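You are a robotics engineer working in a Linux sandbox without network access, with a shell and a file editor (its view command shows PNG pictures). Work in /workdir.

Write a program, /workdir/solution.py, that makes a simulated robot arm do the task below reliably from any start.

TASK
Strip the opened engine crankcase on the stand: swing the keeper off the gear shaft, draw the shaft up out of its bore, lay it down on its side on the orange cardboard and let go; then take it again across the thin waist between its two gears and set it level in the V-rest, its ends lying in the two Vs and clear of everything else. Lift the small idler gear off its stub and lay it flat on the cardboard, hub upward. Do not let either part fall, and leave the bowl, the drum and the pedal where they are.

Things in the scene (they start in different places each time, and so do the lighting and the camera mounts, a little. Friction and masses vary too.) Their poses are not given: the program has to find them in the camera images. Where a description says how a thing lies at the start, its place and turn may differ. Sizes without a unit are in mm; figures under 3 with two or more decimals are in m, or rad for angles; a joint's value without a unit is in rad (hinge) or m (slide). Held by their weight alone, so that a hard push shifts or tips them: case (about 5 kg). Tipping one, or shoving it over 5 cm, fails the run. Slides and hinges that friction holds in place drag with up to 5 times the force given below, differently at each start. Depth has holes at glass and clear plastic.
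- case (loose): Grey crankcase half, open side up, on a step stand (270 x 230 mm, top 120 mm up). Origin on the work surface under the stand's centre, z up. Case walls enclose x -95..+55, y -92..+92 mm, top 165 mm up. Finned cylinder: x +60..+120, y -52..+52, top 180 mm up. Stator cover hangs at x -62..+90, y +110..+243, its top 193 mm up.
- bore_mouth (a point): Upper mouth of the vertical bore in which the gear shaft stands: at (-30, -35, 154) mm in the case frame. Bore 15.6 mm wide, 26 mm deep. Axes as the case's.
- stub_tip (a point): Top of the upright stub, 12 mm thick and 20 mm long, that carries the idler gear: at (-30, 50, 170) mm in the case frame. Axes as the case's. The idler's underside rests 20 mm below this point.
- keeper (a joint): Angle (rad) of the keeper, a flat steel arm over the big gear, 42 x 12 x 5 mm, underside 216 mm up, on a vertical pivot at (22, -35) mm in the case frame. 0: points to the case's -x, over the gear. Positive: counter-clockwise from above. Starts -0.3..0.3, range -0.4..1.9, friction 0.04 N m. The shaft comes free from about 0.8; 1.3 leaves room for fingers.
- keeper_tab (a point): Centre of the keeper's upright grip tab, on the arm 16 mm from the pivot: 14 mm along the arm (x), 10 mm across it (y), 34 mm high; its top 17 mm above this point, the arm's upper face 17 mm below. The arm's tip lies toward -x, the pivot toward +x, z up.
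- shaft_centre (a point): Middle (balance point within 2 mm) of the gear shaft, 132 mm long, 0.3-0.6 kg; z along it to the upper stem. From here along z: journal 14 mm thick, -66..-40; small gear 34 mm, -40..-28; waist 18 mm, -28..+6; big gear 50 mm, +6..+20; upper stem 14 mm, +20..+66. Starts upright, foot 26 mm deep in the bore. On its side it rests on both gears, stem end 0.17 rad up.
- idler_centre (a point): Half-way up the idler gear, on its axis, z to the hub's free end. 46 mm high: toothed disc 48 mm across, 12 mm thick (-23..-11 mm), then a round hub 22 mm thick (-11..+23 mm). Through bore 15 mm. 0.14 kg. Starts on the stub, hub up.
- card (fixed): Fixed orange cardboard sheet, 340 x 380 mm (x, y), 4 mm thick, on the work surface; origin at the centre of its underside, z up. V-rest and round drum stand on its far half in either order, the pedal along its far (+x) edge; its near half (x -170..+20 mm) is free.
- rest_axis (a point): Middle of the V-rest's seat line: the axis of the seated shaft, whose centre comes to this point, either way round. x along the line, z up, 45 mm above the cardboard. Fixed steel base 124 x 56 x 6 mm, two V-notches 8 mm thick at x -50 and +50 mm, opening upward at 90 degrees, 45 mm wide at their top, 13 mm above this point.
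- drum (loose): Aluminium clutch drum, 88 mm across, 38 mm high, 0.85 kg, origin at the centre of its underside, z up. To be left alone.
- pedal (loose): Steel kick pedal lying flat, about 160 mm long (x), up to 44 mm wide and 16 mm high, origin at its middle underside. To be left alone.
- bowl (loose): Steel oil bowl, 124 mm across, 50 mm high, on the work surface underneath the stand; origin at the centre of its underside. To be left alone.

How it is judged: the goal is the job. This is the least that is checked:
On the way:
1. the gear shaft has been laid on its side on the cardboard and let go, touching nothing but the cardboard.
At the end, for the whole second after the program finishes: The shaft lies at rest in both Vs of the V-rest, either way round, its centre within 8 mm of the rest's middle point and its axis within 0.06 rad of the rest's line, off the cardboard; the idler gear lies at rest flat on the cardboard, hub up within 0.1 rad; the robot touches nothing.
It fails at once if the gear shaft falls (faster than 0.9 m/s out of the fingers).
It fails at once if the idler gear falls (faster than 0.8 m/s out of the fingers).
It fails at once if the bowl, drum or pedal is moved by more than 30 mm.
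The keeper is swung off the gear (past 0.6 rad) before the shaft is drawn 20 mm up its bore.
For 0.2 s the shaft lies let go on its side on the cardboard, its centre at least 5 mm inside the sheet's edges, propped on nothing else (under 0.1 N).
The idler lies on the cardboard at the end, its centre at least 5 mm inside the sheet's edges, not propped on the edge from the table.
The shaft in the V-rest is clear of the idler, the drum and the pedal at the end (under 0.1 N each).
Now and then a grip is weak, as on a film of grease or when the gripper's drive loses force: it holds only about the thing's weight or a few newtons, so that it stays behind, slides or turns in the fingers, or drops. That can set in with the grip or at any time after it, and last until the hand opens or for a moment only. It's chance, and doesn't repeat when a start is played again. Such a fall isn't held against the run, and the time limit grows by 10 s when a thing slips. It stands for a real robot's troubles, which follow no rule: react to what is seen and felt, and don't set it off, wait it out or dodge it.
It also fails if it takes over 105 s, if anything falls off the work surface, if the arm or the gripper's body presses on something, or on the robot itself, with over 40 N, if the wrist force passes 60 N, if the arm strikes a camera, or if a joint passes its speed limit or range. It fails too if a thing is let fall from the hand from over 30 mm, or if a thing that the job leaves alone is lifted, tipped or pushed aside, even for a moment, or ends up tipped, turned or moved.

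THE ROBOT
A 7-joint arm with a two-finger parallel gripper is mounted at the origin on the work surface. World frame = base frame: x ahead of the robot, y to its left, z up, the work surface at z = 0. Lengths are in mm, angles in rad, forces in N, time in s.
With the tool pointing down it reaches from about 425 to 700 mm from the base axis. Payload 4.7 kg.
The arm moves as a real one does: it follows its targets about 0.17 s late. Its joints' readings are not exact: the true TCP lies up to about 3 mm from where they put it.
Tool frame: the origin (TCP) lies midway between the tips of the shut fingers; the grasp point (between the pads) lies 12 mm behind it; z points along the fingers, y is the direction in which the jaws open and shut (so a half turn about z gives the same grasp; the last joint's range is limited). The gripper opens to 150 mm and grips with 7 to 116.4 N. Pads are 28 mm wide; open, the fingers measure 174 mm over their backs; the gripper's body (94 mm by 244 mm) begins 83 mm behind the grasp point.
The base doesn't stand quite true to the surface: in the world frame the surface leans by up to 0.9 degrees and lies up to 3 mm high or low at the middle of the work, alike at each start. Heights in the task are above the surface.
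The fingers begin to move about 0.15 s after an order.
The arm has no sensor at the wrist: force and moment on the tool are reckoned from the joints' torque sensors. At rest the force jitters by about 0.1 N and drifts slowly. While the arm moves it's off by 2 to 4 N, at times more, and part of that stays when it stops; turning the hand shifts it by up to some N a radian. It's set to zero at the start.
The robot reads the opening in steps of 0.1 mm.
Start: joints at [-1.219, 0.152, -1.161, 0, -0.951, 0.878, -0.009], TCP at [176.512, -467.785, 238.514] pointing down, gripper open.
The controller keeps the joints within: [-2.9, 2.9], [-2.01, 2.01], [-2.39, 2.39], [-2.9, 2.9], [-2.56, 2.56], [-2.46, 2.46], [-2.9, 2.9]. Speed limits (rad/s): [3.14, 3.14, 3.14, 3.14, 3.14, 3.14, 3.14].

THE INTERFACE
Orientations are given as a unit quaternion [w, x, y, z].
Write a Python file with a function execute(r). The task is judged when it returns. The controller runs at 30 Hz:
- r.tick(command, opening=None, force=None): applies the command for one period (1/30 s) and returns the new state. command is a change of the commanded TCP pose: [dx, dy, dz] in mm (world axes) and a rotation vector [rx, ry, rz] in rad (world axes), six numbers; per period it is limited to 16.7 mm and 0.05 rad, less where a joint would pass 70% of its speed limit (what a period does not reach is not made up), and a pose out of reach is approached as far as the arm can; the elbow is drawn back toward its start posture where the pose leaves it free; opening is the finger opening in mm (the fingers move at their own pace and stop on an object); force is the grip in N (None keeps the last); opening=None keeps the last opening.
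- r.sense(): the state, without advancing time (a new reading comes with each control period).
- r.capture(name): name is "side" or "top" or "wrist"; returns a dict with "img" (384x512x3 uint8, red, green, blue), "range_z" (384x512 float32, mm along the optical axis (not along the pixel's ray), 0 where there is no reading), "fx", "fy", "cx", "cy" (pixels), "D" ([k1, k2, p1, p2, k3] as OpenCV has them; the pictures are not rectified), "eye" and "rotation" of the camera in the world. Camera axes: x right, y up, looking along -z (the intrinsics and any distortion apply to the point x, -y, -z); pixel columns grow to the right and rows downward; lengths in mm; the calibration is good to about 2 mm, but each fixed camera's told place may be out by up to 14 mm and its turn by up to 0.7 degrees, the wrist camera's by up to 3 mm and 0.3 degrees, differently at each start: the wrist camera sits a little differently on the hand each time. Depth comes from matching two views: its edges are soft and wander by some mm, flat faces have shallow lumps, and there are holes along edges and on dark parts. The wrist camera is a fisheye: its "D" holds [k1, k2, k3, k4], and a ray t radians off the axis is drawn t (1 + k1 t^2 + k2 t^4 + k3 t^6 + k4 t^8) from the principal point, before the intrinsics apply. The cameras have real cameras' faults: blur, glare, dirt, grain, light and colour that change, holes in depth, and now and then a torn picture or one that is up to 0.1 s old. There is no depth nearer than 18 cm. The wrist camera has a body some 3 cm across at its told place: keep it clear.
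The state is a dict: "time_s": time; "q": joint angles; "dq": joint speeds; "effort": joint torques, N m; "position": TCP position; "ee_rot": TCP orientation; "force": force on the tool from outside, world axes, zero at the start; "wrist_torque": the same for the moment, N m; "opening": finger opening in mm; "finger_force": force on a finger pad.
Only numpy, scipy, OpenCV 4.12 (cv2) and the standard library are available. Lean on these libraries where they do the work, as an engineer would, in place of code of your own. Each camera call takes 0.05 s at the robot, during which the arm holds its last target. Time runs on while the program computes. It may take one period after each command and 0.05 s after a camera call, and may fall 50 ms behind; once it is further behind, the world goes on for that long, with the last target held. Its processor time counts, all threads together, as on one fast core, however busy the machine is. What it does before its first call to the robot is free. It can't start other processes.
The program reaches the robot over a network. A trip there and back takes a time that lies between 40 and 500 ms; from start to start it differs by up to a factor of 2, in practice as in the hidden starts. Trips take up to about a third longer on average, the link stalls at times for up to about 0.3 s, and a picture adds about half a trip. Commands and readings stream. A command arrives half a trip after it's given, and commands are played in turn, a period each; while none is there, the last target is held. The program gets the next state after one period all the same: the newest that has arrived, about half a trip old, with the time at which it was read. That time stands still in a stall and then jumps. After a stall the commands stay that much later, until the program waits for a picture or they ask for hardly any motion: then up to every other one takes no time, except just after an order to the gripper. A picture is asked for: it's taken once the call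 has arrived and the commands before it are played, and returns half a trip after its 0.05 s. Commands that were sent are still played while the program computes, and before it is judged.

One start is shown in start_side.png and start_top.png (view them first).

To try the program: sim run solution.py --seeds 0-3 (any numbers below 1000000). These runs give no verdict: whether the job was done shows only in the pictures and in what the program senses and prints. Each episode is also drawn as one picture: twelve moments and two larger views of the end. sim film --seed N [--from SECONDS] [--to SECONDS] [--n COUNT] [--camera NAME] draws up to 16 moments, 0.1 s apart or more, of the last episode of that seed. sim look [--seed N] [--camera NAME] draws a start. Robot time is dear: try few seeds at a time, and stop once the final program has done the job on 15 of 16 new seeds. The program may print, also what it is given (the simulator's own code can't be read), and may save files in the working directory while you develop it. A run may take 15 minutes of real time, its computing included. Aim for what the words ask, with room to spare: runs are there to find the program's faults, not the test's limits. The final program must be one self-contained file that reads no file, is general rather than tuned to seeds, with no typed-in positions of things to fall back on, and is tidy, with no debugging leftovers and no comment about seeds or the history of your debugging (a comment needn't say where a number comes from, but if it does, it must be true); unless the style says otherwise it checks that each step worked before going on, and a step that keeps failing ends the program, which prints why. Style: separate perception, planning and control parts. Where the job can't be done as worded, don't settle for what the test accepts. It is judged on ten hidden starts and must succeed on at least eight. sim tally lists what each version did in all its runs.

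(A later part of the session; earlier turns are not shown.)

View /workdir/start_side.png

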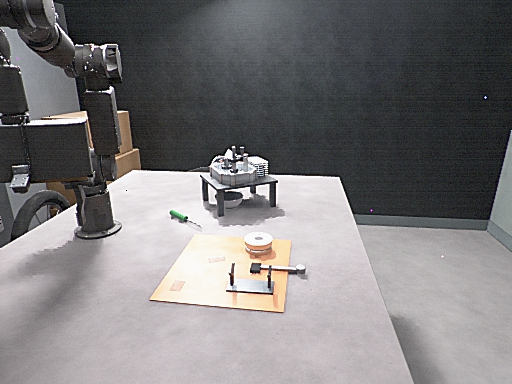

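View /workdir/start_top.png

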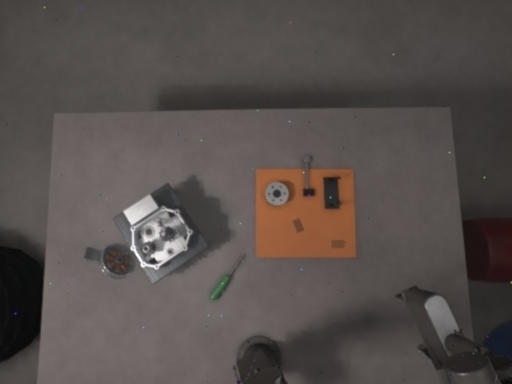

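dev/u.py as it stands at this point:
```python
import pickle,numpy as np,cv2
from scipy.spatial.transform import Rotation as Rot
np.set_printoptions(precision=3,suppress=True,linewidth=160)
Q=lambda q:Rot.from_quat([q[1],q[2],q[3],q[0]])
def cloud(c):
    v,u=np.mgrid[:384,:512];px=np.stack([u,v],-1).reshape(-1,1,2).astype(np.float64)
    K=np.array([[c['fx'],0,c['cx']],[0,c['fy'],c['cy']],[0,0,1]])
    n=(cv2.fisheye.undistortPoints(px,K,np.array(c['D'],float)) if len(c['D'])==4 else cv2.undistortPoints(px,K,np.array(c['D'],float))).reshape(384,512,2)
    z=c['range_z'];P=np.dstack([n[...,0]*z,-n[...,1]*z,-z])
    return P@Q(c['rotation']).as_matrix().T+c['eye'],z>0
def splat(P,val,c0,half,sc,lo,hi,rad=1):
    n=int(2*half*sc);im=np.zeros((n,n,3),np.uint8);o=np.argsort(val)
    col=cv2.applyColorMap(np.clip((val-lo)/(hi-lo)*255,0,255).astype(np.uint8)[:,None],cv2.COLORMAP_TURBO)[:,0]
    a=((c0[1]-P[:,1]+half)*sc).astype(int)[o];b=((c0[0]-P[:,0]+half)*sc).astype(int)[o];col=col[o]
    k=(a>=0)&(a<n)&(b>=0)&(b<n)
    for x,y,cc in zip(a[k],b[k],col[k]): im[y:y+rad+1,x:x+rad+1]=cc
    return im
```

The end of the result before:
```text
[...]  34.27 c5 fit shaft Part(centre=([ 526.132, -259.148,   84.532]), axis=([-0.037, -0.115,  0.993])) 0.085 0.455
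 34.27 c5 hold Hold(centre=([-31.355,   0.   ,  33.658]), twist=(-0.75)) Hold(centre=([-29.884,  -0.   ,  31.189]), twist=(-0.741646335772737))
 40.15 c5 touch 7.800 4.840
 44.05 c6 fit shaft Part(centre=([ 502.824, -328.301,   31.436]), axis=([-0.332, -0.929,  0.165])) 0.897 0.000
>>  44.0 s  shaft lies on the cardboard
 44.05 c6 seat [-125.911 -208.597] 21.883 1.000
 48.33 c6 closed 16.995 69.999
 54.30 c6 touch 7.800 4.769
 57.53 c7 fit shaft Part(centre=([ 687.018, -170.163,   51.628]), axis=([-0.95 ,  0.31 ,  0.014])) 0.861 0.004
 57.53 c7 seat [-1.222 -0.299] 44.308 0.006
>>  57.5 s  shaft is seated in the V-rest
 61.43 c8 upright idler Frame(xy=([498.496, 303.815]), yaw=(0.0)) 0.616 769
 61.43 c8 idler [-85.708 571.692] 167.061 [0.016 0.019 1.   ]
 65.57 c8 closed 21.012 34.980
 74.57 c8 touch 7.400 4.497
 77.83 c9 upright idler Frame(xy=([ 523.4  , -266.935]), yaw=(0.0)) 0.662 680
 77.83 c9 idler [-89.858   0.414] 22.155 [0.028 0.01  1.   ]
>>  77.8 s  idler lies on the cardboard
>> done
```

View /workdir/pics/film_2_0.png

```bash
cd /workdir && cat > dev/lg.py <<'E'
import sys
from u import *
log,caps=pickle.load(open(f'/workdir/dev/d/{sys.argv[1]}.pkl','rb'))
for a in sys.argv[2:]:
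    t0,t1,st=map(float,a.split(':'))
    for p,k,s in [l for l in log if t0<=l[2]['time_s']<=t1][::int(st)]:
        print('%.2f'%s['time_s'],np.round(p,1),np.round(s['position']-p,1),np.round(s['force'],1),np.round(s['wrist_torque'],2),'%.1f %.1f'%(s['opening'],s['finger_force']),k or '')
    print()
E
python3 dev/lg.py 4628_30 8:13:5 18:21:2 26.8:29.5:3 35:41.5:4 52.5:55.5:3 65:75.5:6
```

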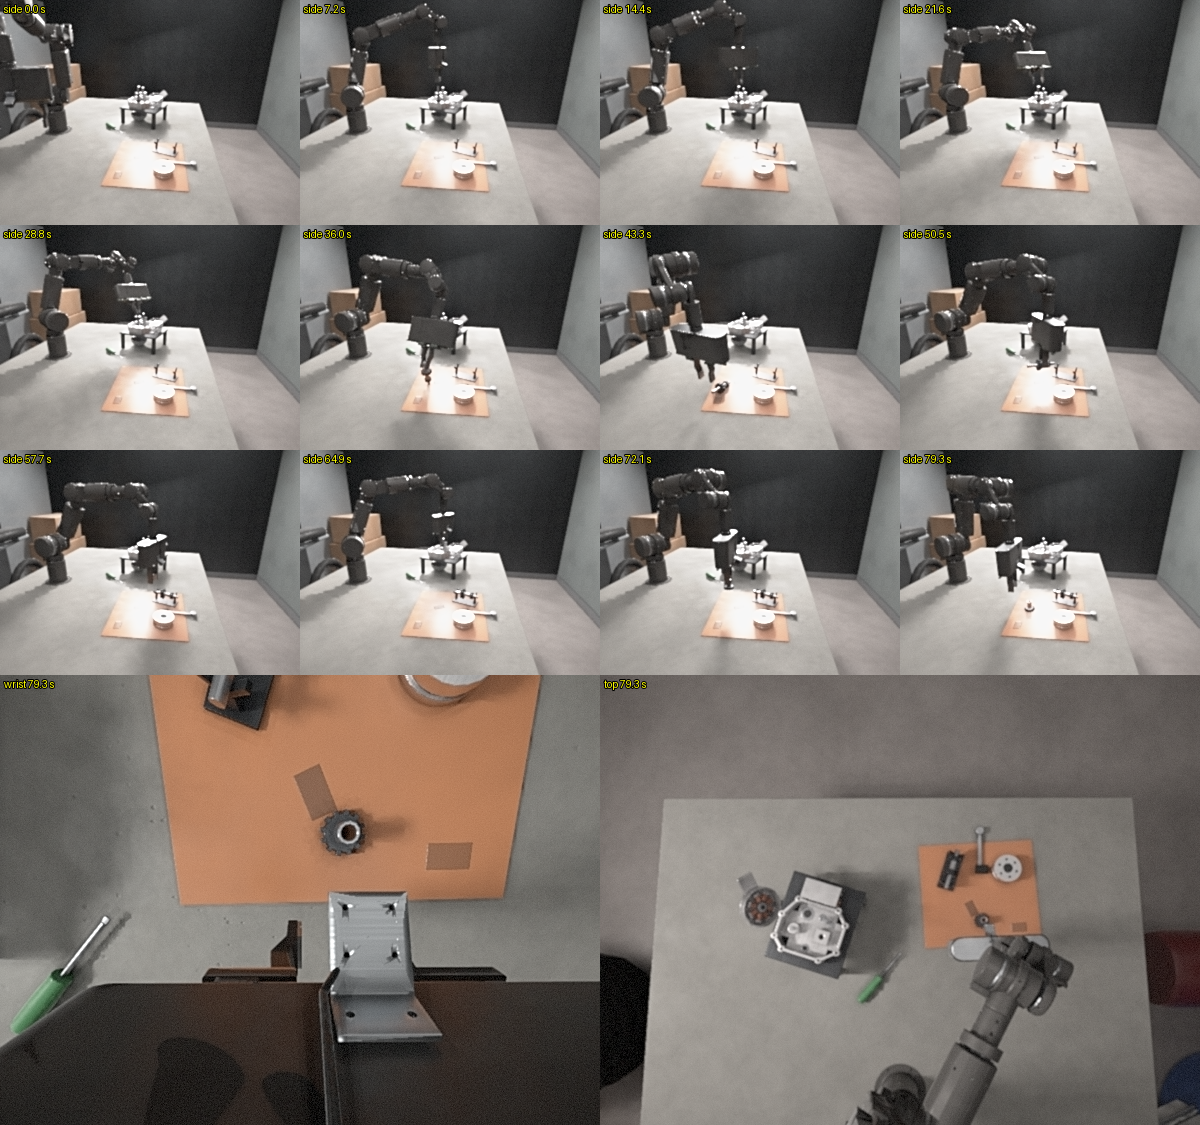

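```text
8.03 [505.5 207.  278.4] [-1.4  3.8  2.9] [-4.6 -2.6  2.2] [-0.39  0.77 -0.2 ] 26.0 0.0 
8.20 [505.5 207.  278.4] [-1.4  3.4  0.7] [-4.2 -2.3  2.8] [-0.36  0.77 -0.2 ] 26.0 0.0 
8.37 [505.5 207.  278.4] [-0.9  1.9  0.1] [-4.9 -2.5  3.3] [-0.41  0.87 -0.22] 26.0 0.0 
8.53 [505.5 207.  276.7] [-0.3  1.2  1.7] [-5.1 -1.2  3.5] [-0.26  0.88 -0.22] 26.0 0.0 
8.71 [505.5 207.  267. ] [ 0.3  0.3 11.2] [-5.  -2.1  3.5] [-0.34  0.91 -0.25] 26.0 0.0 
8.87 [505.5 207.  251.9] [ 0.4  0.2 22.2] [-5.1 -2.   4. ] [-0.34  0.89 -0.23] 26.0 0.0 
9.03 [505.5 207.  242.2] [-0.1 -0.  20.1] [-5.7 -3.7  3.4] [-0.61  1.01 -0.26] 26.0 0.0 
9.19 [505.5 207.  240.4] [-0.1 -0.   9.8] [-5.3 -3.4  3.5] [-0.58  0.9  -0.22] 26.0 0.0 
9.36 [505.5 205.8 240.4] [-0.2  1.1  2. ] [-4.3 -1.9  3.1] [-0.36  0.75 -0.19] 26.0 0.0 
9.53 [506.1 202.1 240.4] [-0.6  4.9  0.4] [-4.6 -2.7  2.9] [-0.44  0.83 -0.22] 26.0 0.0 
9.70 [507.8 196.9 240.4] [-1.9  8.8  0.3] [-5.3 -3.4  2.9] [-0.56  0.92 -0.24] 26.0 0.0 
9.88 [509.2 195.  240.4] [-2.2  7.4  0.4] [-5.3 -2.8  3.1] [-0.5   0.92 -0.25] 26.0 0.0 
10.03 [510.7 193.5 240.3] [-2.5  6.1  0.4] [-9.2  2.5  2.3] [ 0.84  1.75 -0.34] 26.1 3.0 
10.20 [512.3 192.3 240.3] [-3.3  4.9  0.5] [-8.2  1.3  2.5] [ 0.61  1.6  -0.29] 26.1 2.7 
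10.37 [514.1 191.2 240.3] [-3.9  4.1  0.5] [-7.3  0.3  3.2] [ 0.34  1.31 -0.35] 26.1 2.2 
10.53 [516.  190.4 240.2] [-4.4  3.4  0.6] [-7.4  0.4  2.1] [ 0.39  1.4  -0.38] 26.1 2.0 
10.70 [518.  189.9 240.2] [-5.   2.8  0.2] [-6.5 -0.5  6.1] [ 0.2   1.27 -0.35] 26.1 1.9 
10.87 [520.  189.5 240.2] [-5.4  2.2  0.2] [-7.6 -0.8  6. ] [ 0.13  1.44 -0.41] 26.1 1.8 
11.03 [521.6 189.5 240.2] [-5.9  1.3 -0.2] [-7.2 -1.8  3.7] [ 0.03  1.42 -0.39] 26.1 1.8 
11.20 [522.3 189.5 240.2] [-4.9  0.8 -0.2] [-8.1 -2.9  3.7] [-0.18  1.67 -0.44] 26.1 1.8 
11.35 [521.6 189.6 240.2] [-2.9  0.4 -0.2] [-9.1 -3.2  4.1] [-0.27  1.83 -0.45] 26.1 1.7 
11.53 [518.1 190.5 240.2] [ 1.2 -0.6 -0.4] [-8.2 -3.8  4.7] [-0.4   1.63 -0.43] 26.1 1.6 
11.69 [517.4 190.7 240.6] [ 1.9 -0.8 -0.8] [-8.  -3.7  4. ] [-0.43  1.56 -0.42] 26.1 1.5 
11.85 [517.4 190.7 246.7] [ 1.9 -0.8 -6.7] [-7.  -3.8  1.1] [-0.41  1.37 -0.43] 26.1 1.3 
12.03 [517.4 190.7 260.9] [  1.6  -1.2 -20.3] [-5.1 -6.9  0.7] [-1.06  0.98 -0.4 ] 26.1 0.4 
12.19 [517.4 190.7 273.9] [ -0.6  -1.3 -31.1] [-4.2 -7.2 -1.6] [-1.16  0.79 -0.36] 26.0 0.0 
12.37 [517.4 190.7 278.3] [  0.1  -0.4 -16.9] [-5.1 -6.8  3.3] [-1.12  0.91 -0.39] 26.0 0.0 
12.53 [517.4 190.7 282.5] [ 0.3  0.  -8.8] [-3.3 -6.7  1.8] [-1.12  0.66 -0.36] 26.0 0.0 
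12.70 [517.4 190.7 288.7] [  0.1   0.  -10.7] [-3.3 -6.6  1.4] [-1.1   0.67 -0.35] 26.0 0.0 
12.87 [517.1 189.8 288.7] [ 0.1  0.8 -6.4] [-3.4 -7.3  1.5] [-1.18  0.62 -0.37] 26.0 0.0 

18.01 [479.  213.2 236.5] [-0.5  0.4  1.3] [-0.9 -7.7  5.7] [-0.11  0.41 -0.84] 40.0 0.0 
18.07 [479.  213.2 236.5] [ 0.  -0.4  0.6] [-0.5 -7.2  5.9] [-0.08  0.36 -0.78] 40.0 0.0 
18.14 [479.  213.2 236.5] [ 0.2 -0.6  0.3] [-0.6 -7.4  6.2] [-0.1   0.34 -0.79] 40.0 0.0 
18.21 [479.  213.2 236.5] [ 0.2 -0.4  0.2] [-1.3 -7.1  5.6] [-0.09  0.43 -0.84] 40.0 0.0 
18.27 [479.  213.2 236.5] [ 0.2 -0.1  0.1] [-1.  -7.5  5.5] [-0.11  0.42 -0.86] 40.0 0.0 
18.34 [479.  213.2 236.5] [0.2 0.1 0.1] [-0.8 -8.2  5.4] [-0.17  0.44 -0.92] 40.0 0.0 
18.41 [479.  213.2 236.5] [0.1 0.4 0.1] [-0.8 -8.2  5.6] [-0.19  0.42 -0.92] 37.5 0.0 
18.48 [479.  213.2 236.5] [0.1 0.7 0.1] [-0.6 -8.3  5.9] [-0.22  0.37 -0.91] 26.4 0.0 
18.52 [479.  213.2 236.5] [0.1 0.8 0.1] [-1.2 -8.4  6.2] [-0.21  0.31 -0.87] 16.2 0.7 
18.61 [479.  213.2 236.5] [0.3 1.  0. ] [-0.3 -8.   5.7] [-0.17  0.29 -0.81] 13.0 70.0 
18.68 [479.  213.2 236.5] [0.3 0.9 0. ] [-0.3 -7.7  5.5] [-0.09  0.37 -0.82] 13.0 70.0 
18.73 [479.  213.2 236.5] [0.2 1.  0. ] [-0.5 -7.5  5.5] [-0.12  0.39 -0.84] 13.0 70.0 
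18.80 [479.  213.2 236.5] [0.3 1.  0. ] [-0.5 -7.8  4.9] [-0.07  0.37 -0.81] 13.6 17.9 
18.87 [479.  213.2 236.5] [0.3 1.  0. ] [-0.2 -7.9  5.3] [-0.09  0.37 -0.83] 13.6 16.2 
18.94 [479.  213.2 236.5] [ 0.4  1.1 -0. ] [-0.1 -8.3  5.5] [-0.18  0.39 -0.84] 13.6 16.1 
19.01 [479.  213.2 236.6] [ 0.3  0.9 -0. ] [-0.5 -7.9  5.1] [-0.1   0.35 -0.83] 13.6 16.1 
19.07 [479.  213.2 237. ] [ 0.3  0.9 -0.5] [ 0.1 -8.   5.5] [-0.1   0.29 -0.79] 13.6 16.1 
19.14 [479.  213.2 238.1] [ 0.1  0.7 -1.5] [-0.2 -7.6  5.4] [-0.08  0.28 -0.76] 13.6 16.1 
19.21 [479.  213.2 239.9] [ 0.   0.5 -3.4] [-0.2 -7.   5.3] [-0.01  0.32 -0.74] 13.6 16.1 
19.27 [479.  213.2 242.4] [ 0.   0.2 -5.8] [-0.2 -7.   5.4] [ 0.01  0.31 -0.71] 13.6 16.1 
19.34 [479.  213.2 245.2] [-0.  -0.  -8.7] [-0.6 -6.8  5.1] [ 0.03  0.4  -0.76] 13.6 16.1 
19.40 [479.  213.2 248.2] [ -0.1  -0.2 -11.6] [-0.8 -7.3  5.1] [ 0.03  0.42 -0.77] 13.6 16.1 
19.48 [479.  213.2 251.1] [ -0.2  -0.3 -14.4] [ 0.3 -6.5  4.7] [ 0.16  0.22 -0.62] 13.6 16.1 
19.53 [479.  213.2 254. ] [ -0.2  -0.2 -17.1] [ 1.2 -6.6  2.3] [ 0.4   0.26 -0.53] 13.6 16.1 
19.61 [479.  213.2 256.9] [ -0.4   0.  -17.3] [ 1.6 -6.2  3.2] [ 0.39  0.14 -0.44] 13.6 16.1 
19.68 [479.  213.2 259.8] [ -0.7   0.2 -17.3] [ 0.7 -6.7  3.5] [ 0.34  0.18 -0.53] 13.6 16.1 
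19.74 [479.  213.2 262.7] [ -0.9   0.5 -16.9] [ 0.6 -6.8  3.6] [ 0.3   0.18 -0.55] 13.6 16.1 
19.81 [479.  213.2 265.1] [ -0.8   0.1 -15.7] [ 0.5 -7.3  3.2] [ 0.23  0.34 -0.68] 13.6 16.1 
19.87 [479.  213.2 267. ] [ -0.7  -0.4 -14.3] [-0.4 -7.7  3. ] [ 0.27  0.48 -0.73] 13.5 16.1 
19.93 [479.  213.2 268. ] [ -0.6  -0.7 -12. ] [-0.5 -7.   3.1] [ 0.21  0.46 -0.74] 13.5 16.1 
20.01 [479.  213.2 268.5] [-0.4 -1.1 -8.8] [-0.8 -7.1  3.3] [ 0.19  0.51 -0.75] 13.4 16.1 
20.07 [479.  213.2 268.7] [-0.3 -1.3 -6.1] [-0.3 -6.6  3.6] [ 0.24  0.5  -0.67] 13.2 16.1 
20.14 [479.  213.2 269.8] [-0.1 -1.4 -4.9] [-0.8 -7.   3.5] [ 0.21  0.57 -0.73] 13.0 16.1 
20.21 [479.  213.2 272.9] [-0.  -1.7 -6. ] [ 0.4 -9.2  6.5] [-0.27  0.38 -0.81] 10.2 0.0 
20.28 [479.  213.2 275.4] [ 0.3 -1.6 -7. ] [-0.8 -8.7  5.4] [-0.28  0.43 -0.9 ] 2.1 0.7 {'opening': 60.0, 'force': None}
20.34 [479.  213.2 275.4] [ 0.3 -1.6 -6.6] [-0.8 -9.1  5.1] [-0.31  0.46 -0.95] 0.6 0.7 
20.40 [479.  213.2 275.4] [ 0.3 -1.5 -6.1] [-0.9 -8.9  4.4] [-0.27  0.46 -0.94] 0.5 0.6 
20.48 [479.  213.2 275.4] [ 0.2 -1.4 -4. ] [ 0.4 -8.7  4.1] [-0.18  0.41 -0.84] 0.5 0.4 
20.54 [479.  213.2 275.4] [ 0.3 -0.9 -1.7] [ 0.  -8.6  4.8] [-0.17  0.45 -0.88] 0.5 0.3 
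20.60 [479.  213.2 275.4] [ 0.1 -0.4 -0.8] [-0.1 -8.2  4.5] [-0.08  0.5  -0.87] 5.3 0.0 
20.68 [479.  213.2 275.4] [-0.2  0.2 -0.5] [-0.  -8.3  3.6] [-0.05  0.52 -0.87] 19.1 0.0 
20.74 [479.  213.2 275.4] [-0.5  0.7 -0.3] [-0.1 -8.2  4.2] [-0.09  0.46 -0.85] 33.3 0.0 
20.81 [479.  213.2 275.4] [-0.7  1.2 -0.2] [-1.1 -7.7  4.4] [-0.07  0.53 -0.91] 47.8 0.0 
20.86 [479.  213.2 275.4] [-0.6  1.1 -0.2] [-0.3 -8.5  4.6] [-0.13  0.48 -0.9 ] 55.7 0.0 
20.94 [479.  213.2 275.5] [-0.6  1.  -0.2] [-0.7 -8.1  4.2] [-0.05  0.56 -0.89] 59.2 0.0 
21.00 [479.  213.2 276.2] [-0.6  1.2 -1. ] [-1.  -8.   4.6] [-0.08  0.52 -0.9 ] 59.7 0.0 

26.82 [479.2 213.  236.6] [-5.7  8.4 10.4] [-1.1 -8.9  5.7] [-0.26  0.44 -1.01] 40.0 0.0 
26.92 [479.3 213.  236.5] [-3.   4.2  5.5] [-1.9 -8.7  4.7] [-0.17  0.61 -1.04] 40.0 0.0 
26.92 [479.3 213.  236.5] [-3.   4.2  5.5] [-1.9 -8.7  4.7] [-0.17  0.61 -1.04] 40.0 0.0 
26.92 [479.3 213.  236.5] [-3.   4.2  5.5] [-1.9 -8.7  4.7] [-0.17  0.61 -1.04] 40.0 0.0 
27.22 [479.3 213.  236.5] [-0.1  0.1  0.3] [-1.2 -7.3  4.7] [-0.02  0.54 -0.84] 40.0 0.0 
27.31 [479.3 213.  236.5] [-0.   0.1  0.2] [-1.1 -7.5  4.7] [-0.02  0.54 -0.85] 40.0 0.0 
27.41 [479.3 213.  236.5] [0.  0.2 0.1] [-1.  -7.6  5. ] [-0.02  0.51 -0.83] 40.0 0.0 
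27.52 [479.3 213.  236.5] [0.1 0.4 0.1] [-1.  -7.2  5. ] [-0.04  0.5  -0.85] 37.5 0.0 
27.61 [479.3 213.  236.5] [0.1 0.5 0.1] [-1.2 -7.4  4.9] [-0.03  0.51 -0.85] 21.4 0.0 
27.71 [479.3 213.  236.5] [0.3 0.7 0. ] [-0.7 -6.9  5.1] [-0.02  0.47 -0.8 ] 13.0 70.0 
27.82 [479.3 213.  236.5] [0.3 0.7 0. ] [-0.8 -7.4  4.5] [ 0.03  0.47 -0.79] 13.0 70.0 
27.91 [479.3 213.  236.5] [ 0.3  0.7 -0. ] [-0.7 -7.4  4.6] [ 0.    0.47 -0.78] 13.0 70.0 
28.02 [479.3 213.  237.4] [ 0.3  0.7 -0.9] [-0.9 -7.1  4.6] [-0.01  0.47 -0.79] 13.0 70.0 
28.10 [479.3 213.  239.9] [ 0.3  0.5 -3.3] [-0.9 -6.9  5.1] [ 0.07  0.52 -0.8 ] 13.0 70.0 
28.22 [479.3 213.  243.8] [ 0.4  0.5 -7.2] [-1.4 -6.5  5. ] [ 0.1   0.57 -0.81] 13.0 70.0 
28.32 [479.3 213.  248.1] [  0.1   0.1 -11.6] [-0.9 -6.2  4.8] [ 0.16  0.45 -0.72] 13.0 70.0 
28.42 [479.3 213.  252.5] [ -0.1  -0.  -15.9] [ 0.2 -6.2  3.2] [ 0.47  0.35 -0.59] 13.0 70.0 
28.42 [479.3 213.  256.9] [ -0.1  -0.  -20.3] [ 0.2 -6.2  3.2] [ 0.47  0.35 -0.59] 13.0 70.0 
28.42 [479.3 213.  261.2] [ -0.1  -0.  -24.6] [ 0.2 -6.2  3.2] [ 0.47  0.35 -0.59] 13.0 70.0 
28.72 [479.3 213.  265.1] [ -0.8   0.9 -18.1] [ 1.8 -6.2 -1.6] [ 1.02  0.51 -0.42] 13.0 70.0 
28.82 [479.3 213.  267.6] [ -0.5   0.5 -18.9] [ 0.5 -5.4 -2.3] [ 1.25  0.73 -0.46] 13.0 70.0 
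28.92 [479.3 213.  268.4] [ -0.3   0.3 -17.5] [-0.  -5.7 -2.4] [ 1.24  0.79 -0.54] 13.0 70.0 
29.02 [479.3 213.  269. ] [  0.   -0.3 -13.7] [-0.1 -6.1 -1.4] [ 1.12  0.83 -0.64] 13.0 70.0 
29.12 [479.3 213.  272.9] [  0.2  -0.7 -13. ] [-0.5 -7.3 -1.4] [ 0.96  0.86 -0.79] 13.0 70.0 
29.20 [479.3 213.  282.4] [ -0.   -0.8 -19. ] [-0.2 -6.9 -1.2] [ 0.82  0.97 -0.81] 13.0 70.0 
29.32 [479.3 213.  298.2] [ -1.4  -2.4 -31.5] [-1.1 -8.5 -1.3] [ 0.61  1.09 -0.95] 13.0 70.0 
29.41 [479.3 213.  319. ] [ -0.9  -1.3 -51.2] [-1.5 -8.3 -1.7] [ 0.7   1.16 -0.96] 13.0 70.0 

35.02 [ 520.2 -275.9  115.1] [-0.1  0.4 16.4] [-4.  -5.9 -0.9] [ 0.97 -0.2  -0.58] 13.0 70.0 
35.15 [ 520.1 -276.2  114.7] [-0.3  0.4  6.8] [-3.9 -6.4 -2.1] [ 1.03 -0.23 -0.57] 13.0 70.0 
35.28 [ 519.1 -279.   114.6] [0.9 3.1 1.9] [-5.  -6.4 -1. ] [ 0.85 -0.13 -0.69] 13.0 70.0 
35.42 [ 516.9 -285.3  114.1] [3.4 9.5 0.6] [-4.6 -7.6  0.3] [ 0.65 -0.11 -0.65] 13.0 70.0 
35.55 [ 514.2 -292.7  112.8] [ 6.7 18.9 -0.1] [-5.6 -8.2  5.3] [-0.36  0.32 -0.74] 13.0 70.0 
35.67 [ 511.7 -299.9  110.9] [ 8.5 21.6  1.1] [-2.8 -6.8  2.8] [ 0.3  -0.18 -0.39] 13.0 70.0 
35.81 [ 509.2 -306.9  108.4] [ 7.5 20.9  2.6] [-5.3 -5.3  3. ] [ 0.26  0.28 -0.75] 13.0 70.0 
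35.95 [ 506.7 -313.7  105.3] [ 6.6 19.5  3.9] [-3.2 -5.3  4.9] [-0.12 -0.01 -0.46] 13.0 70.0 
36.08 [ 504.4 -320.1  101.6] [ 5.3 18.1  4.6] [-2.1 -7.4  9.8] [-1.09 -0.07 -0.33] 13.0 70.0 
36.22 [ 502.2 -326.2   97.3] [ 1.3 17.3  3.6] [-2.4 -6.8  5.1] [-0.68  0.   -0.31] 13.0 70.0 
36.36 [ 500.2 -332.    92.5] [-1.4 15.   3.1] [-4.5 -6.7  1.1] [-0.54  0.39 -0.52] 13.0 70.0 
36.48 [ 498.3 -337.3   87.3] [-3.3 14.5  5.9] [-4.2 -5.4 -2. ] [-0.41  0.5  -0.39] 13.0 70.0 
36.62 [ 496.5 -342.2   81.5] [-4.3 13.9  8.9] [-5.3 -5.9 -0.3] [-0.83  0.78 -0.41] 13.0 70.0 
36.75 [ 495.  -346.6   75.3] [-4.7 13.1 10.2] [-5.3 -7.  -1.5] [-1.13  0.92 -0.37] 13.0 70.0 
36.88 [ 493.6 -350.5   68.8] [-5.1 11.8 11.3] [-3.7 -5.3 -0.6] [-1.12  0.69 -0.27] 13.0 70.0 
37.02 [ 492.4 -353.9   61.9] [-5.   9.9 12.2] [-4.3 -5.2 -2.2] [-1.19  0.97 -0.23] 13.0 70.0 
37.15 [ 491.3 -356.7   54.7] [-5.2  4.7 12.7] [-4.9 -7.9  0.8] [-1.63  1.05 -0.2 ] 13.0 70.0 
37.28 [ 490.5 -359.    47.6] [-5.3  2.9 13. ] [-4.6 -7.8 -0.3] [-1.91  1.06 -0.29] 13.0 70.0 
37.42 [ 489.9 -360.7   42.2] [-5.7  1.5 11.3] [-4.  -7.4 -0. ] [-1.95  0.97 -0.24] 13.0 70.0 
37.55 [ 489.6 -361.6   37.4] [-6.  -0.   8.6] [-4.2 -7.  -1.1] [-2.06  1.13 -0.16] 13.0 70.0 
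37.69 [ 489.5 -361.9   35.3] [-6.4 -1.8  4.2] [-6.  -7.4 -0.3] [-2.21  1.42 -0.07] 13.0 70.0 
37.82 [ 489.5 -361.9   35. ] [-6.9 -3.2 -0.5] [-4.8 -6.5 -0.1] [-1.99  1.19 -0.03] 13.0 70.0 
37.95 [ 489.5 -361.9   34.3] [-6.5 -3.4 -2.8] [-5.6 -6.1 -2.9] [-2.44  1.49  0.09] 13.0 70.0 
38.08 [ 489.5 -361.9   34.1] [-3.2 -1.5 -1. ] [-5.5 -5.7 -3.2] [-2.47  1.57  0.05] 13.0 70.0 
38.22 [ 489.5 -361.9   34.1] [-1.6 -1.2 -0.2] [-4.9 -7.4 -3.4] [-2.69  1.51 -0.07] 13.0 70.0 
38.35 [ 489.5 -361.9   34.1] [-1.  -1.  -0.2] [-4.2 -6.9 -3.2] [-2.64  1.42 -0.1 ] 13.0 70.0 
38.48 [ 489.5 -361.9   34.1] [-0.8 -0.9 -0.1] [-4.1 -6.8 -3.5] [-2.66  1.41 -0.11] 13.0 70.0 
38.62 [ 489.5 -361.9   34.1] [-0.7 -0.9 -0.1] [-4.4 -7.  -3.3] [-2.67  1.45 -0.08] 13.0 70.0 
38.74 [ 489.5 -361.9   34.1] [-0.6 -0.9 -0. ] [-4.7 -7.  -3.5] [-2.66  1.45 -0.08] 13.0 70.0 
38.89 [ 489.5 -361.9   33.9] [-0.1 -0.5  0.2] [-3.9 -7.4 -3.5] [-2.71  1.38 -0.17] 13.0 70.0 
39.01 [ 489.5 -361.9   33.1] [ 0.1 -0.4  1. ] [-4.  -7.2 -3.4] [-2.68  1.38 -0.15] 13.0 70.0 
39.14 [ 489.5 -361.9   32.3] [ 0.1 -0.4  1.8] [-4.2 -6.6 -3.2] [-2.62  1.41 -0.09] 13.0 70.0 
39.28 [ 489.5 -361.9   31.5] [ 0.3 -0.4  2.6] [-4.6 -6.5 -3.2] [-2.55  1.44 -0.06] 13.0 70.0 
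39.42 [ 489.5 -361.9   30.7] [ 0.4 -0.5  3. ] [-4.3 -6.6 -2. ] [-2.32  1.31 -0.06] 13.0 70.0 
39.55 [ 489.5 -361.9   29.9] [ 0.5 -0.6  3.4] [-4.3 -6.5 -1.4] [-2.19  1.3  -0.03] 13.0 70.0 
39.68 [ 489.5 -361.9   29.1] [ 0.6 -0.8  3.7] [-4.4 -6.1 -0.5] [-2.12  1.27 -0.  ] 13.0 70.0 
39.83 [ 489.5 -361.9   28.3] [ 0.7 -0.9  3.8] [-3.6 -6.6 -0.2] [-2.12  1.1  -0.12] 13.0 70.0 
39.94 [ 489.5 -361.9   27.5] [ 0.4 -0.3  3.2] [-3.5 -6.2 -0.9] [-2.17  1.09 -0.15] 13.0 70.0 
40.08 [ 489.5 -361.9   26.7] [0.3 0.1 2.9] [-4.3 -6.4  0.8] [-2.    1.08 -0.13] 13.0 70.0 
40.22 [ 489.5 -361.9   26.6] [ 0.4 -0.2  2.4] [-4.1 -7.   3.1] [-1.78  1.01 -0.12] 13.0 70.0 
40.33 [ 489.5 -361.9   28.6] [ 0.5 -0.3  0. ] [-3.9 -7.5  4.4] [-1.65  0.95 -0.14] 13.0 70.0 
40.49 [ 489.5 -361.9   29.3] [ 0.6 -0.4 -0.9] [-4.2 -7.3  5.1] [-1.58  0.93 -0.11] 13.0 70.0 {'opening': 45.0, 'force': None}
40.62 [ 489.5 -361.9   29.3] [ 0.6 -0.3 -0.9] [-4.2 -7.2  5.2] [-1.57  0.92 -0.12] 13.0 70.0 
40.73 [ 489.5 -361.9   29.3] [ 0.6 -0.3 -0.9] [-4.2 -7.3  5.4] [-1.56  0.93 -0.11] 13.0 70.0 
40.87 [ 489.5 -361.9   29.3] [ 0.5  0.4 -1.7] [-4.4 -4.3 -0.3] [-1.86  1.16 -0.01] 28.2 0.0 
41.02 [ 489.5 -361.9   29.4] [ 0.5  0.5 -1.7] [-4.9 -5.2 -0.1] [-1.95  1.22 -0.01] 44.2 0.0 
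41.16 [ 489.5 -361.9   32.1] [ 0.6  0.4 -4.3] [-3.9 -5.5  0.2] [-1.92  1.12 -0.07] 44.9 0.0 
41.27 [ 489.5 -361.9   40.5] [  0.8   0.1 -12.3] [-3.6 -5.4  0.8] [-1.92  1.07 -0.09] 45.0 0.0 
41.41 [ 489.5 -361.9   53.5] [  0.3   0.8 -25.1] [-3.3 -5.5  0.6] [-1.96  1.03 -0.13] 45.0 0.0 

52.53 [ 698.6 -173.7   45.1] [-0.1  0.7  7. ] [-4.4 -1.4 -3.3] [-0.24  0.68 -0.14] 17.0 70.0 
52.63 [ 698.6 -173.7   45.1] [-0.1  0.7  2.6] [-3.5 -1.4 -3.7] [-0.22  0.53 -0.11] 17.0 70.0 
52.73 [ 698.6 -173.7   45.1] [0.2 0.6 0.9] [-3.3 -1.8 -3.9] [-0.24  0.47 -0.1 ] 17.0 70.0 
52.83 [ 698.6 -173.7   45.1] [0.4 0.6 0.6] [-3.  -1.6 -3.5] [-0.24  0.44 -0.09] 17.0 70.0 
52.92 [ 698.6 -173.7   45.1] [0.4 0.6 0.4] [-3.  -1.9 -3.3] [-0.25  0.46 -0.09] 17.0 70.0 
53.03 [ 698.6 -173.7   44.9] [0.4 0.6 0.5] [-3.  -1.5 -3.1] [-0.22  0.43 -0.09] 17.0 70.0 
53.13 [ 698.6 -173.7   44.3] [0.4 0.6 1. ] [-3.1 -1.7 -3.1] [-0.22  0.48 -0.1 ] 17.0 70.0 
53.23 [ 698.6 -173.7   43.7] [0.4 0.6 1.5] [-3.  -1.3 -3.1] [-0.2   0.46 -0.09] 17.0 70.0 
53.34 [ 698.6 -173.7   43.1] [0.4 0.6 1.8] [-3.  -1.3 -3.1] [-0.19  0.46 -0.1 ] 17.0 70.0 
53.43 [ 698.6 -173.7   42.5] [0.3 0.6 1.9] [-3.4 -1.1 -2.7] [-0.19  0.51 -0.1 ] 17.0 70.0 
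53.53 [ 698.6 -173.7   41.9] [0.2 0.6 1.9] [-3.3 -1.3 -2.7] [-0.19  0.5  -0.11] 17.0 70.0 
53.63 [ 698.6 -173.7   41.3] [0.1 0.6 1.9] [-3.4 -1.2 -2.8] [-0.19  0.52 -0.11] 17.0 70.0 
53.73 [ 698.6 -173.7   40.7] [0.1 0.7 1.9] [-3.5 -1.7 -3.3] [-0.26  0.55 -0.11] 17.0 70.0 
53.83 [ 698.6 -173.7   40.1] [0.  0.6 1.9] [-4.  -1.9 -3.1] [-0.28  0.63 -0.13] 17.0 70.0 
53.93 [ 698.6 -173.7   39.5] [-0.   0.7  1.8] [-3.9 -2.1 -2.8] [-0.32  0.6  -0.11] 17.0 70.0 
54.02 [ 698.6 -173.7   38.9] [-0.1  0.7  1.9] [-3.9 -1.9 -2.9] [-0.3   0.59 -0.11] 17.0 70.0 
54.13 [ 698.6 -173.7   38.3] [-0.1  0.6  2.1] [-3.8 -1.2 -1. ] [-0.16  0.58 -0.11] 17.0 70.0 
54.23 [ 698.6 -173.7   37.7] [-0.   0.6  2.7] [-3.8 -1.3  0.8] [-0.19  0.6  -0.1 ] 17.0 70.0 
54.33 [ 698.6 -173.7   37.4] [-0.   0.5  2.9] [-3.9 -1.4  3.1] [-0.22  0.65 -0.12] 17.0 70.0 
54.42 [ 698.6 -173.7   38.6] [-0.   0.6  1.8] [-3.9 -1.2  6.1] [-0.2   0.62 -0.12] 17.0 70.0 
54.53 [ 698.6 -173.7   40.1] [-0.   0.6  0.2] [-3.9 -1.1  8.2] [-0.23  0.64 -0.13] 17.0 70.0 
54.62 [ 698.6 -173.7   40.4] [-0.   0.6 -0.1] [-4.  -1.5  8.5] [-0.23  0.63 -0.13] 17.0 70.0 {'opening': 45.0, 'force': None}
54.73 [ 698.6 -173.7   40.4] [-0.   0.6 -0.1] [-3.8 -1.2  8.4] [-0.22  0.63 -0.13] 17.0 70.0 
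54.83 [ 698.6 -173.7   40.4] [-0.   0.6 -0.1] [-3.7 -1.2  8.4] [-0.21  0.64 -0.13] 17.0 70.0 
54.92 [ 698.6 -173.7   40.4] [-0.   0.5 -0.1] [-3.9 -1.5  7.5] [-0.28  0.68 -0.11] 17.9 2.1 
55.02 [ 698.6 -173.7   40.4] [-1.   0.7 -1.3] [-4.1 -1.6  1.5] [-0.23  0.64 -0.11] 33.9 0.0 
55.13 [ 698.6 -173.7   40.5] [ 0.   0.  -0.7] [-3.6 -2.   2.6] [-0.22  0.62 -0.13] 43.9 0.0 
55.23 [ 698.6 -173.7   42. ] [-0.4  0.1 -2.4] [-4.1 -1.1  1.7] [-0.14  0.65 -0.13] 44.9 0.0 
55.33 [ 698.6 -173.7   46.6] [-0.4  0.  -7.2] [-3.8 -0.7  2.1] [-0.06  0.61 -0.14] 45.0 0.0 
55.42 [ 698.6 -173.7   54.6] [ -0.6   0.1 -14.9] [-3.9 -0.6  2.4] [-0.02  0.59 -0.14] 45.0 0.0 

65.03 [498.5 303.8 177.3] [ 0.4  0.4 -0. ] [-4.2 -1.6  2.9] [-0.25  0.74 -0.14] 44.0 0.0 
65.24 [498.5 303.8 177.3] [ 0.  -0.1 -0.2] [-4.1 -1.5  2.5] [-0.2   0.72 -0.14] 36.6 0.0 
65.42 [498.5 303.8 177.3] [-0.1 -0.2 -0.2] [-4.  -1.2  3. ] [-0.16  0.64 -0.13] 21.0 35.0 
65.57 [498.5 303.8 177.5] [-0.2 -0.2 -0.4] [-3.7 -1.   3.3] [-0.13  0.62 -0.14] 21.0 35.0 
65.83 [498.5 303.8 181.9] [-0.3 -0.3 -4.9] [-3.9 -1.4  4. ] [-0.23  0.71 -0.13] 21.0 35.0 
66.03 [498.5 303.8 190.5] [ -0.3  -0.3 -13.5] [-3.6 -1.1  3.9] [-0.18  0.6  -0.13] 21.0 35.0 
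66.22 [498.5 303.8 198.9] [ -1.1  -0.7 -19.5] [-4.2 -1.7  0.8] [-0.23  0.71 -0.13] 21.0 35.0 
66.43 [498.5 303.8 202.3] [ -0.1  -0.1 -12.5] [-3.7 -1.3  0.9] [-0.14  0.64 -0.13] 21.0 35.0 
66.62 [498.5 303.8 206.9] [ 0.2  0.  -8.5] [-3.7 -1.5 -0.3] [-0.14  0.59 -0.12] 21.0 35.0 
66.83 [498.5 303.8 232.4] [  0.   -0.1 -29.8] [-3.4 -1.6 -0.5] [-0.13  0.53 -0.11] 21.0 35.0 
67.03 [498.5 303.8 273.7] [ -0.4  -0.3 -62.7] [-3.5 -1.  -1.6] [-0.09  0.55 -0.12] 21.0 35.0 
67.23 [498.5 303.8 303.1] [  0.1  -0.  -62.3] [-2.9 -2.1  1.4] [-0.34  0.51 -0.06] 21.0 35.0 
67.43 [498.5 303.8 310.2] [  0.3   0.1 -30. ] [-3.7 -0.7  0.9] [-0.04  0.62 -0.14] 21.0 35.0 
67.63 [501.3 299.3 310.2] [-4.1  3.6 -4.9] [-4.6 -1.1  0.8] [-0.11  0.7  -0.15] 21.0 35.0 
67.83 [514.  277.1 310.1] [-16.3  26.1  -0.1] [-3.2 -1.5  0.2] [-0.16  0.5  -0.1 ] 21.0 35.0 
68.03 [536.1 232.4 309.9] [-34.3  65.1   0.2] [-5.1  0.3  0.8] [ 0.12  0.86 -0.21] 21.0 35.0 
68.23 [558.3 173.6 309.6] [-41.2  97.6   0.6] [-4.7  0.1  1.2] [ 0.03  0.8  -0.17] 21.0 35.0 
68.42 [574.3 111.8 309.3] [-35.7 115.1   0.9] [-4.1  0.2  0.2] [ 0.04  0.68 -0.16] 21.0 35.0 
68.64 [583.5  48.6 309. ] [-21.8 114.8   1. ] [-4.  -1.4  0.7] [-0.23  0.74 -0.16] 21.0 35.0 
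68.83 [585.7 -15.4 308.7] [ -9.5 119.2   1.1] [-4.8 -0.5  0.7] [-0.04  0.86 -0.22] 21.0 35.0 
69.03 [581.  -79.2 308.4] [  3.4 122.2   1.2] [-3.2 -0.   0.2] [ 0.07  0.58 -0.17] 21.0 35.0 
69.23 [ 569.3 -142.2  308. ] [ 16.6 118.6   1.3] [-4.7 -1.1  0.6] [-0.09  0.82 -0.22] 21.0 35.0 
69.43 [ 551.4 -201.7  307.8] [ 28.8 114.3   1.3] [-3.  -0.5  0.5] [-0.01  0.58 -0.16] 21.0 35.0 
69.63 [ 534.  -244.8  307.5] [33.6 94.5  1.2] [-5.5 -2.1  0.5] [-0.25  0.99 -0.26] 21.0 35.0 
69.82 [ 524.8 -264.3  307.4] [25.7 59.   1. ] [-3.2 -1.   0.7] [-0.1   0.6  -0.16] 21.0 35.0 
70.03 [ 523.3 -267.4  307.3] [ 6.6 13.   1.1] [-5.7 -2.4  0.7] [-0.24  1.01 -0.25] 21.0 35.0 
70.23 [ 523.3 -267.4  300.9] [-0.1 -1.1  7.6] [-4.4 -1.9  0.4] [-0.23  0.78 -0.21] 21.0 35.0 
70.43 [ 523.3 -267.4  282. ] [-0.3 -1.8 26.5] [-4.6 -2.1  1.5] [-0.3   0.82 -0.21] 21.0 35.0 
70.62 [ 523.3 -267.4  260.3] [ 0.1 -2.1 36.7] [-4.6 -2.5  1.5] [-0.4   0.83 -0.2 ] 21.0 35.0 
70.83 [ 523.3 -267.4  238.5] [ 1.1 -1.9 39.6] [-5.4 -3.2  2. ] [-0.55  0.94 -0.23] 21.0 35.0 
71.02 [ 523.3 -267.4  216.8] [ 1.  -1.7 41.6] [-4.3 -2.1  1.5] [-0.31  0.78 -0.2 ] 21.0 35.0 
71.22 [ 523.3 -267.4  195. ] [ 0.6 -1.3 40.8] [-5.3 -2.9  1.4] [-0.43  0.96 -0.24] 21.0 35.0 
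71.43 [ 523.3 -267.4  173.2] [-0.3 -0.4 40.3] [-4.  -2.9  2. ] [-0.45  0.7  -0.17] 21.0 35.0 
71.63 [ 523.3 -267.4  151.5] [-1.5  0.4 40.1] [-5.3 -1.9  1.1] [-0.3   0.9  -0.22] 21.0 35.0 
71.84 [ 523.3 -267.4  129.7] [-0.5 -0.1 40. ] [-4.4 -2.5  1. ] [-0.36  0.77 -0.2 ] 21.0 35.0 
72.04 [ 523.3 -267.4  108. ] [ 0.3  0.  42.2] [-5.2 -2.6  1.7] [-0.4   0.94 -0.23] 21.0 35.0 
72.23 [ 523.3 -267.4   86.2] [ 0.4 -0.1 42.8] [-4.9 -1.7  1.6] [-0.3   0.87 -0.22] 21.0 35.0 
72.43 [ 523.3 -267.4   64.4] [ 0.3  0.  41.2] [-4.1 -1.7  1.5] [-0.28  0.74 -0.19] 21.0 35.0 
72.63 [ 523.3 -267.4   44.4] [ 0.2  0.  39. ] [-4.9 -3.2  2.4] [-0.51  0.89 -0.21] 21.0 35.0 
72.84 [ 523.3 -267.4   35.8] [ 0.2  0.1 24.8] [-5.5 -1.9  2.4] [-0.33  0.99 -0.26] 21.0 35.0 
73.03 [ 523.3 -267.4   35.4] [-0.2  0.2  7.8] [-4.1 -2.2 -0.1] [-0.33  0.74 -0.19] 21.0 35.0 
73.23 [ 523.3 -267.4   35.4] [0.1 0.1 1. ] [-5.3 -2.   2. ] [-0.31  0.91 -0.24] 21.0 35.0 
73.43 [ 523.3 -267.4   34.8] [ 0.4 -0.1  1. ] [-5.6 -2.4  1.4] [-0.37  0.99 -0.25] 21.0 35.0 
73.62 [ 523.3 -267.4   33.6] [ 0.7 -0.2  1.9] [-5.6 -2.4  1.8] [-0.36  1.01 -0.26] 21.0 35.0 
73.83 [ 523.3 -267.4   32.4] [ 0.6 -0.2  1.9] [-5.6 -2.   1.7] [-0.32  1.03 -0.26] 21.0 35.0 
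74.03 [ 523.3 -267.4   31.2] [ 0.5 -0.1  1.9] [-6.  -2.2  1.5] [-0.33  1.03 -0.26] 21.0 35.0 
74.22 [ 523.3 -267.4   30. ] [ 0.5 -0.1  1.9] [-6.  -2.3  1.8] [-0.4   1.08 -0.27] 21.0 35.0 
74.38 [ 523.3 -267.4   28.8] [ 0.5 -0.1  2.2] [-6.1 -2.7  3.2] [-0.39  1.05 -0.27] 21.0 35.0 
74.63 [ 523.3 -267.4   28.3] [ 0.7 -0.2  2.6] [-6.9 -2.2  8.4] [-0.2   1.33 -0.26] 21.0 35.0 
74.83 [ 523.3 -267.4   30.8] [ 0.9 -0.3  0. ] [-7.7 -1.8 11.1] [-0.07  1.46 -0.27] 21.0 35.0 
75.02 [ 523.3 -267.4   30.9] [ 1.  -0.4 -0.1] [-7.3 -1.7 12.1] [-0.03  1.35 -0.27] 21.0 35.0 
75.23 [ 523.3 -267.4   30.9] [ 1.  -0.3 -0.1] [-5.8 -2.3 11.6] [-0.22  0.98 -0.28] 21.0 35.0 
75.43 [ 523.3 -267.4   31. ] [ 0.9 -0.3 -1.2] [-5.8 -2.3  2.6] [-0.35  1.04 -0.29] 42.8 0.0
```

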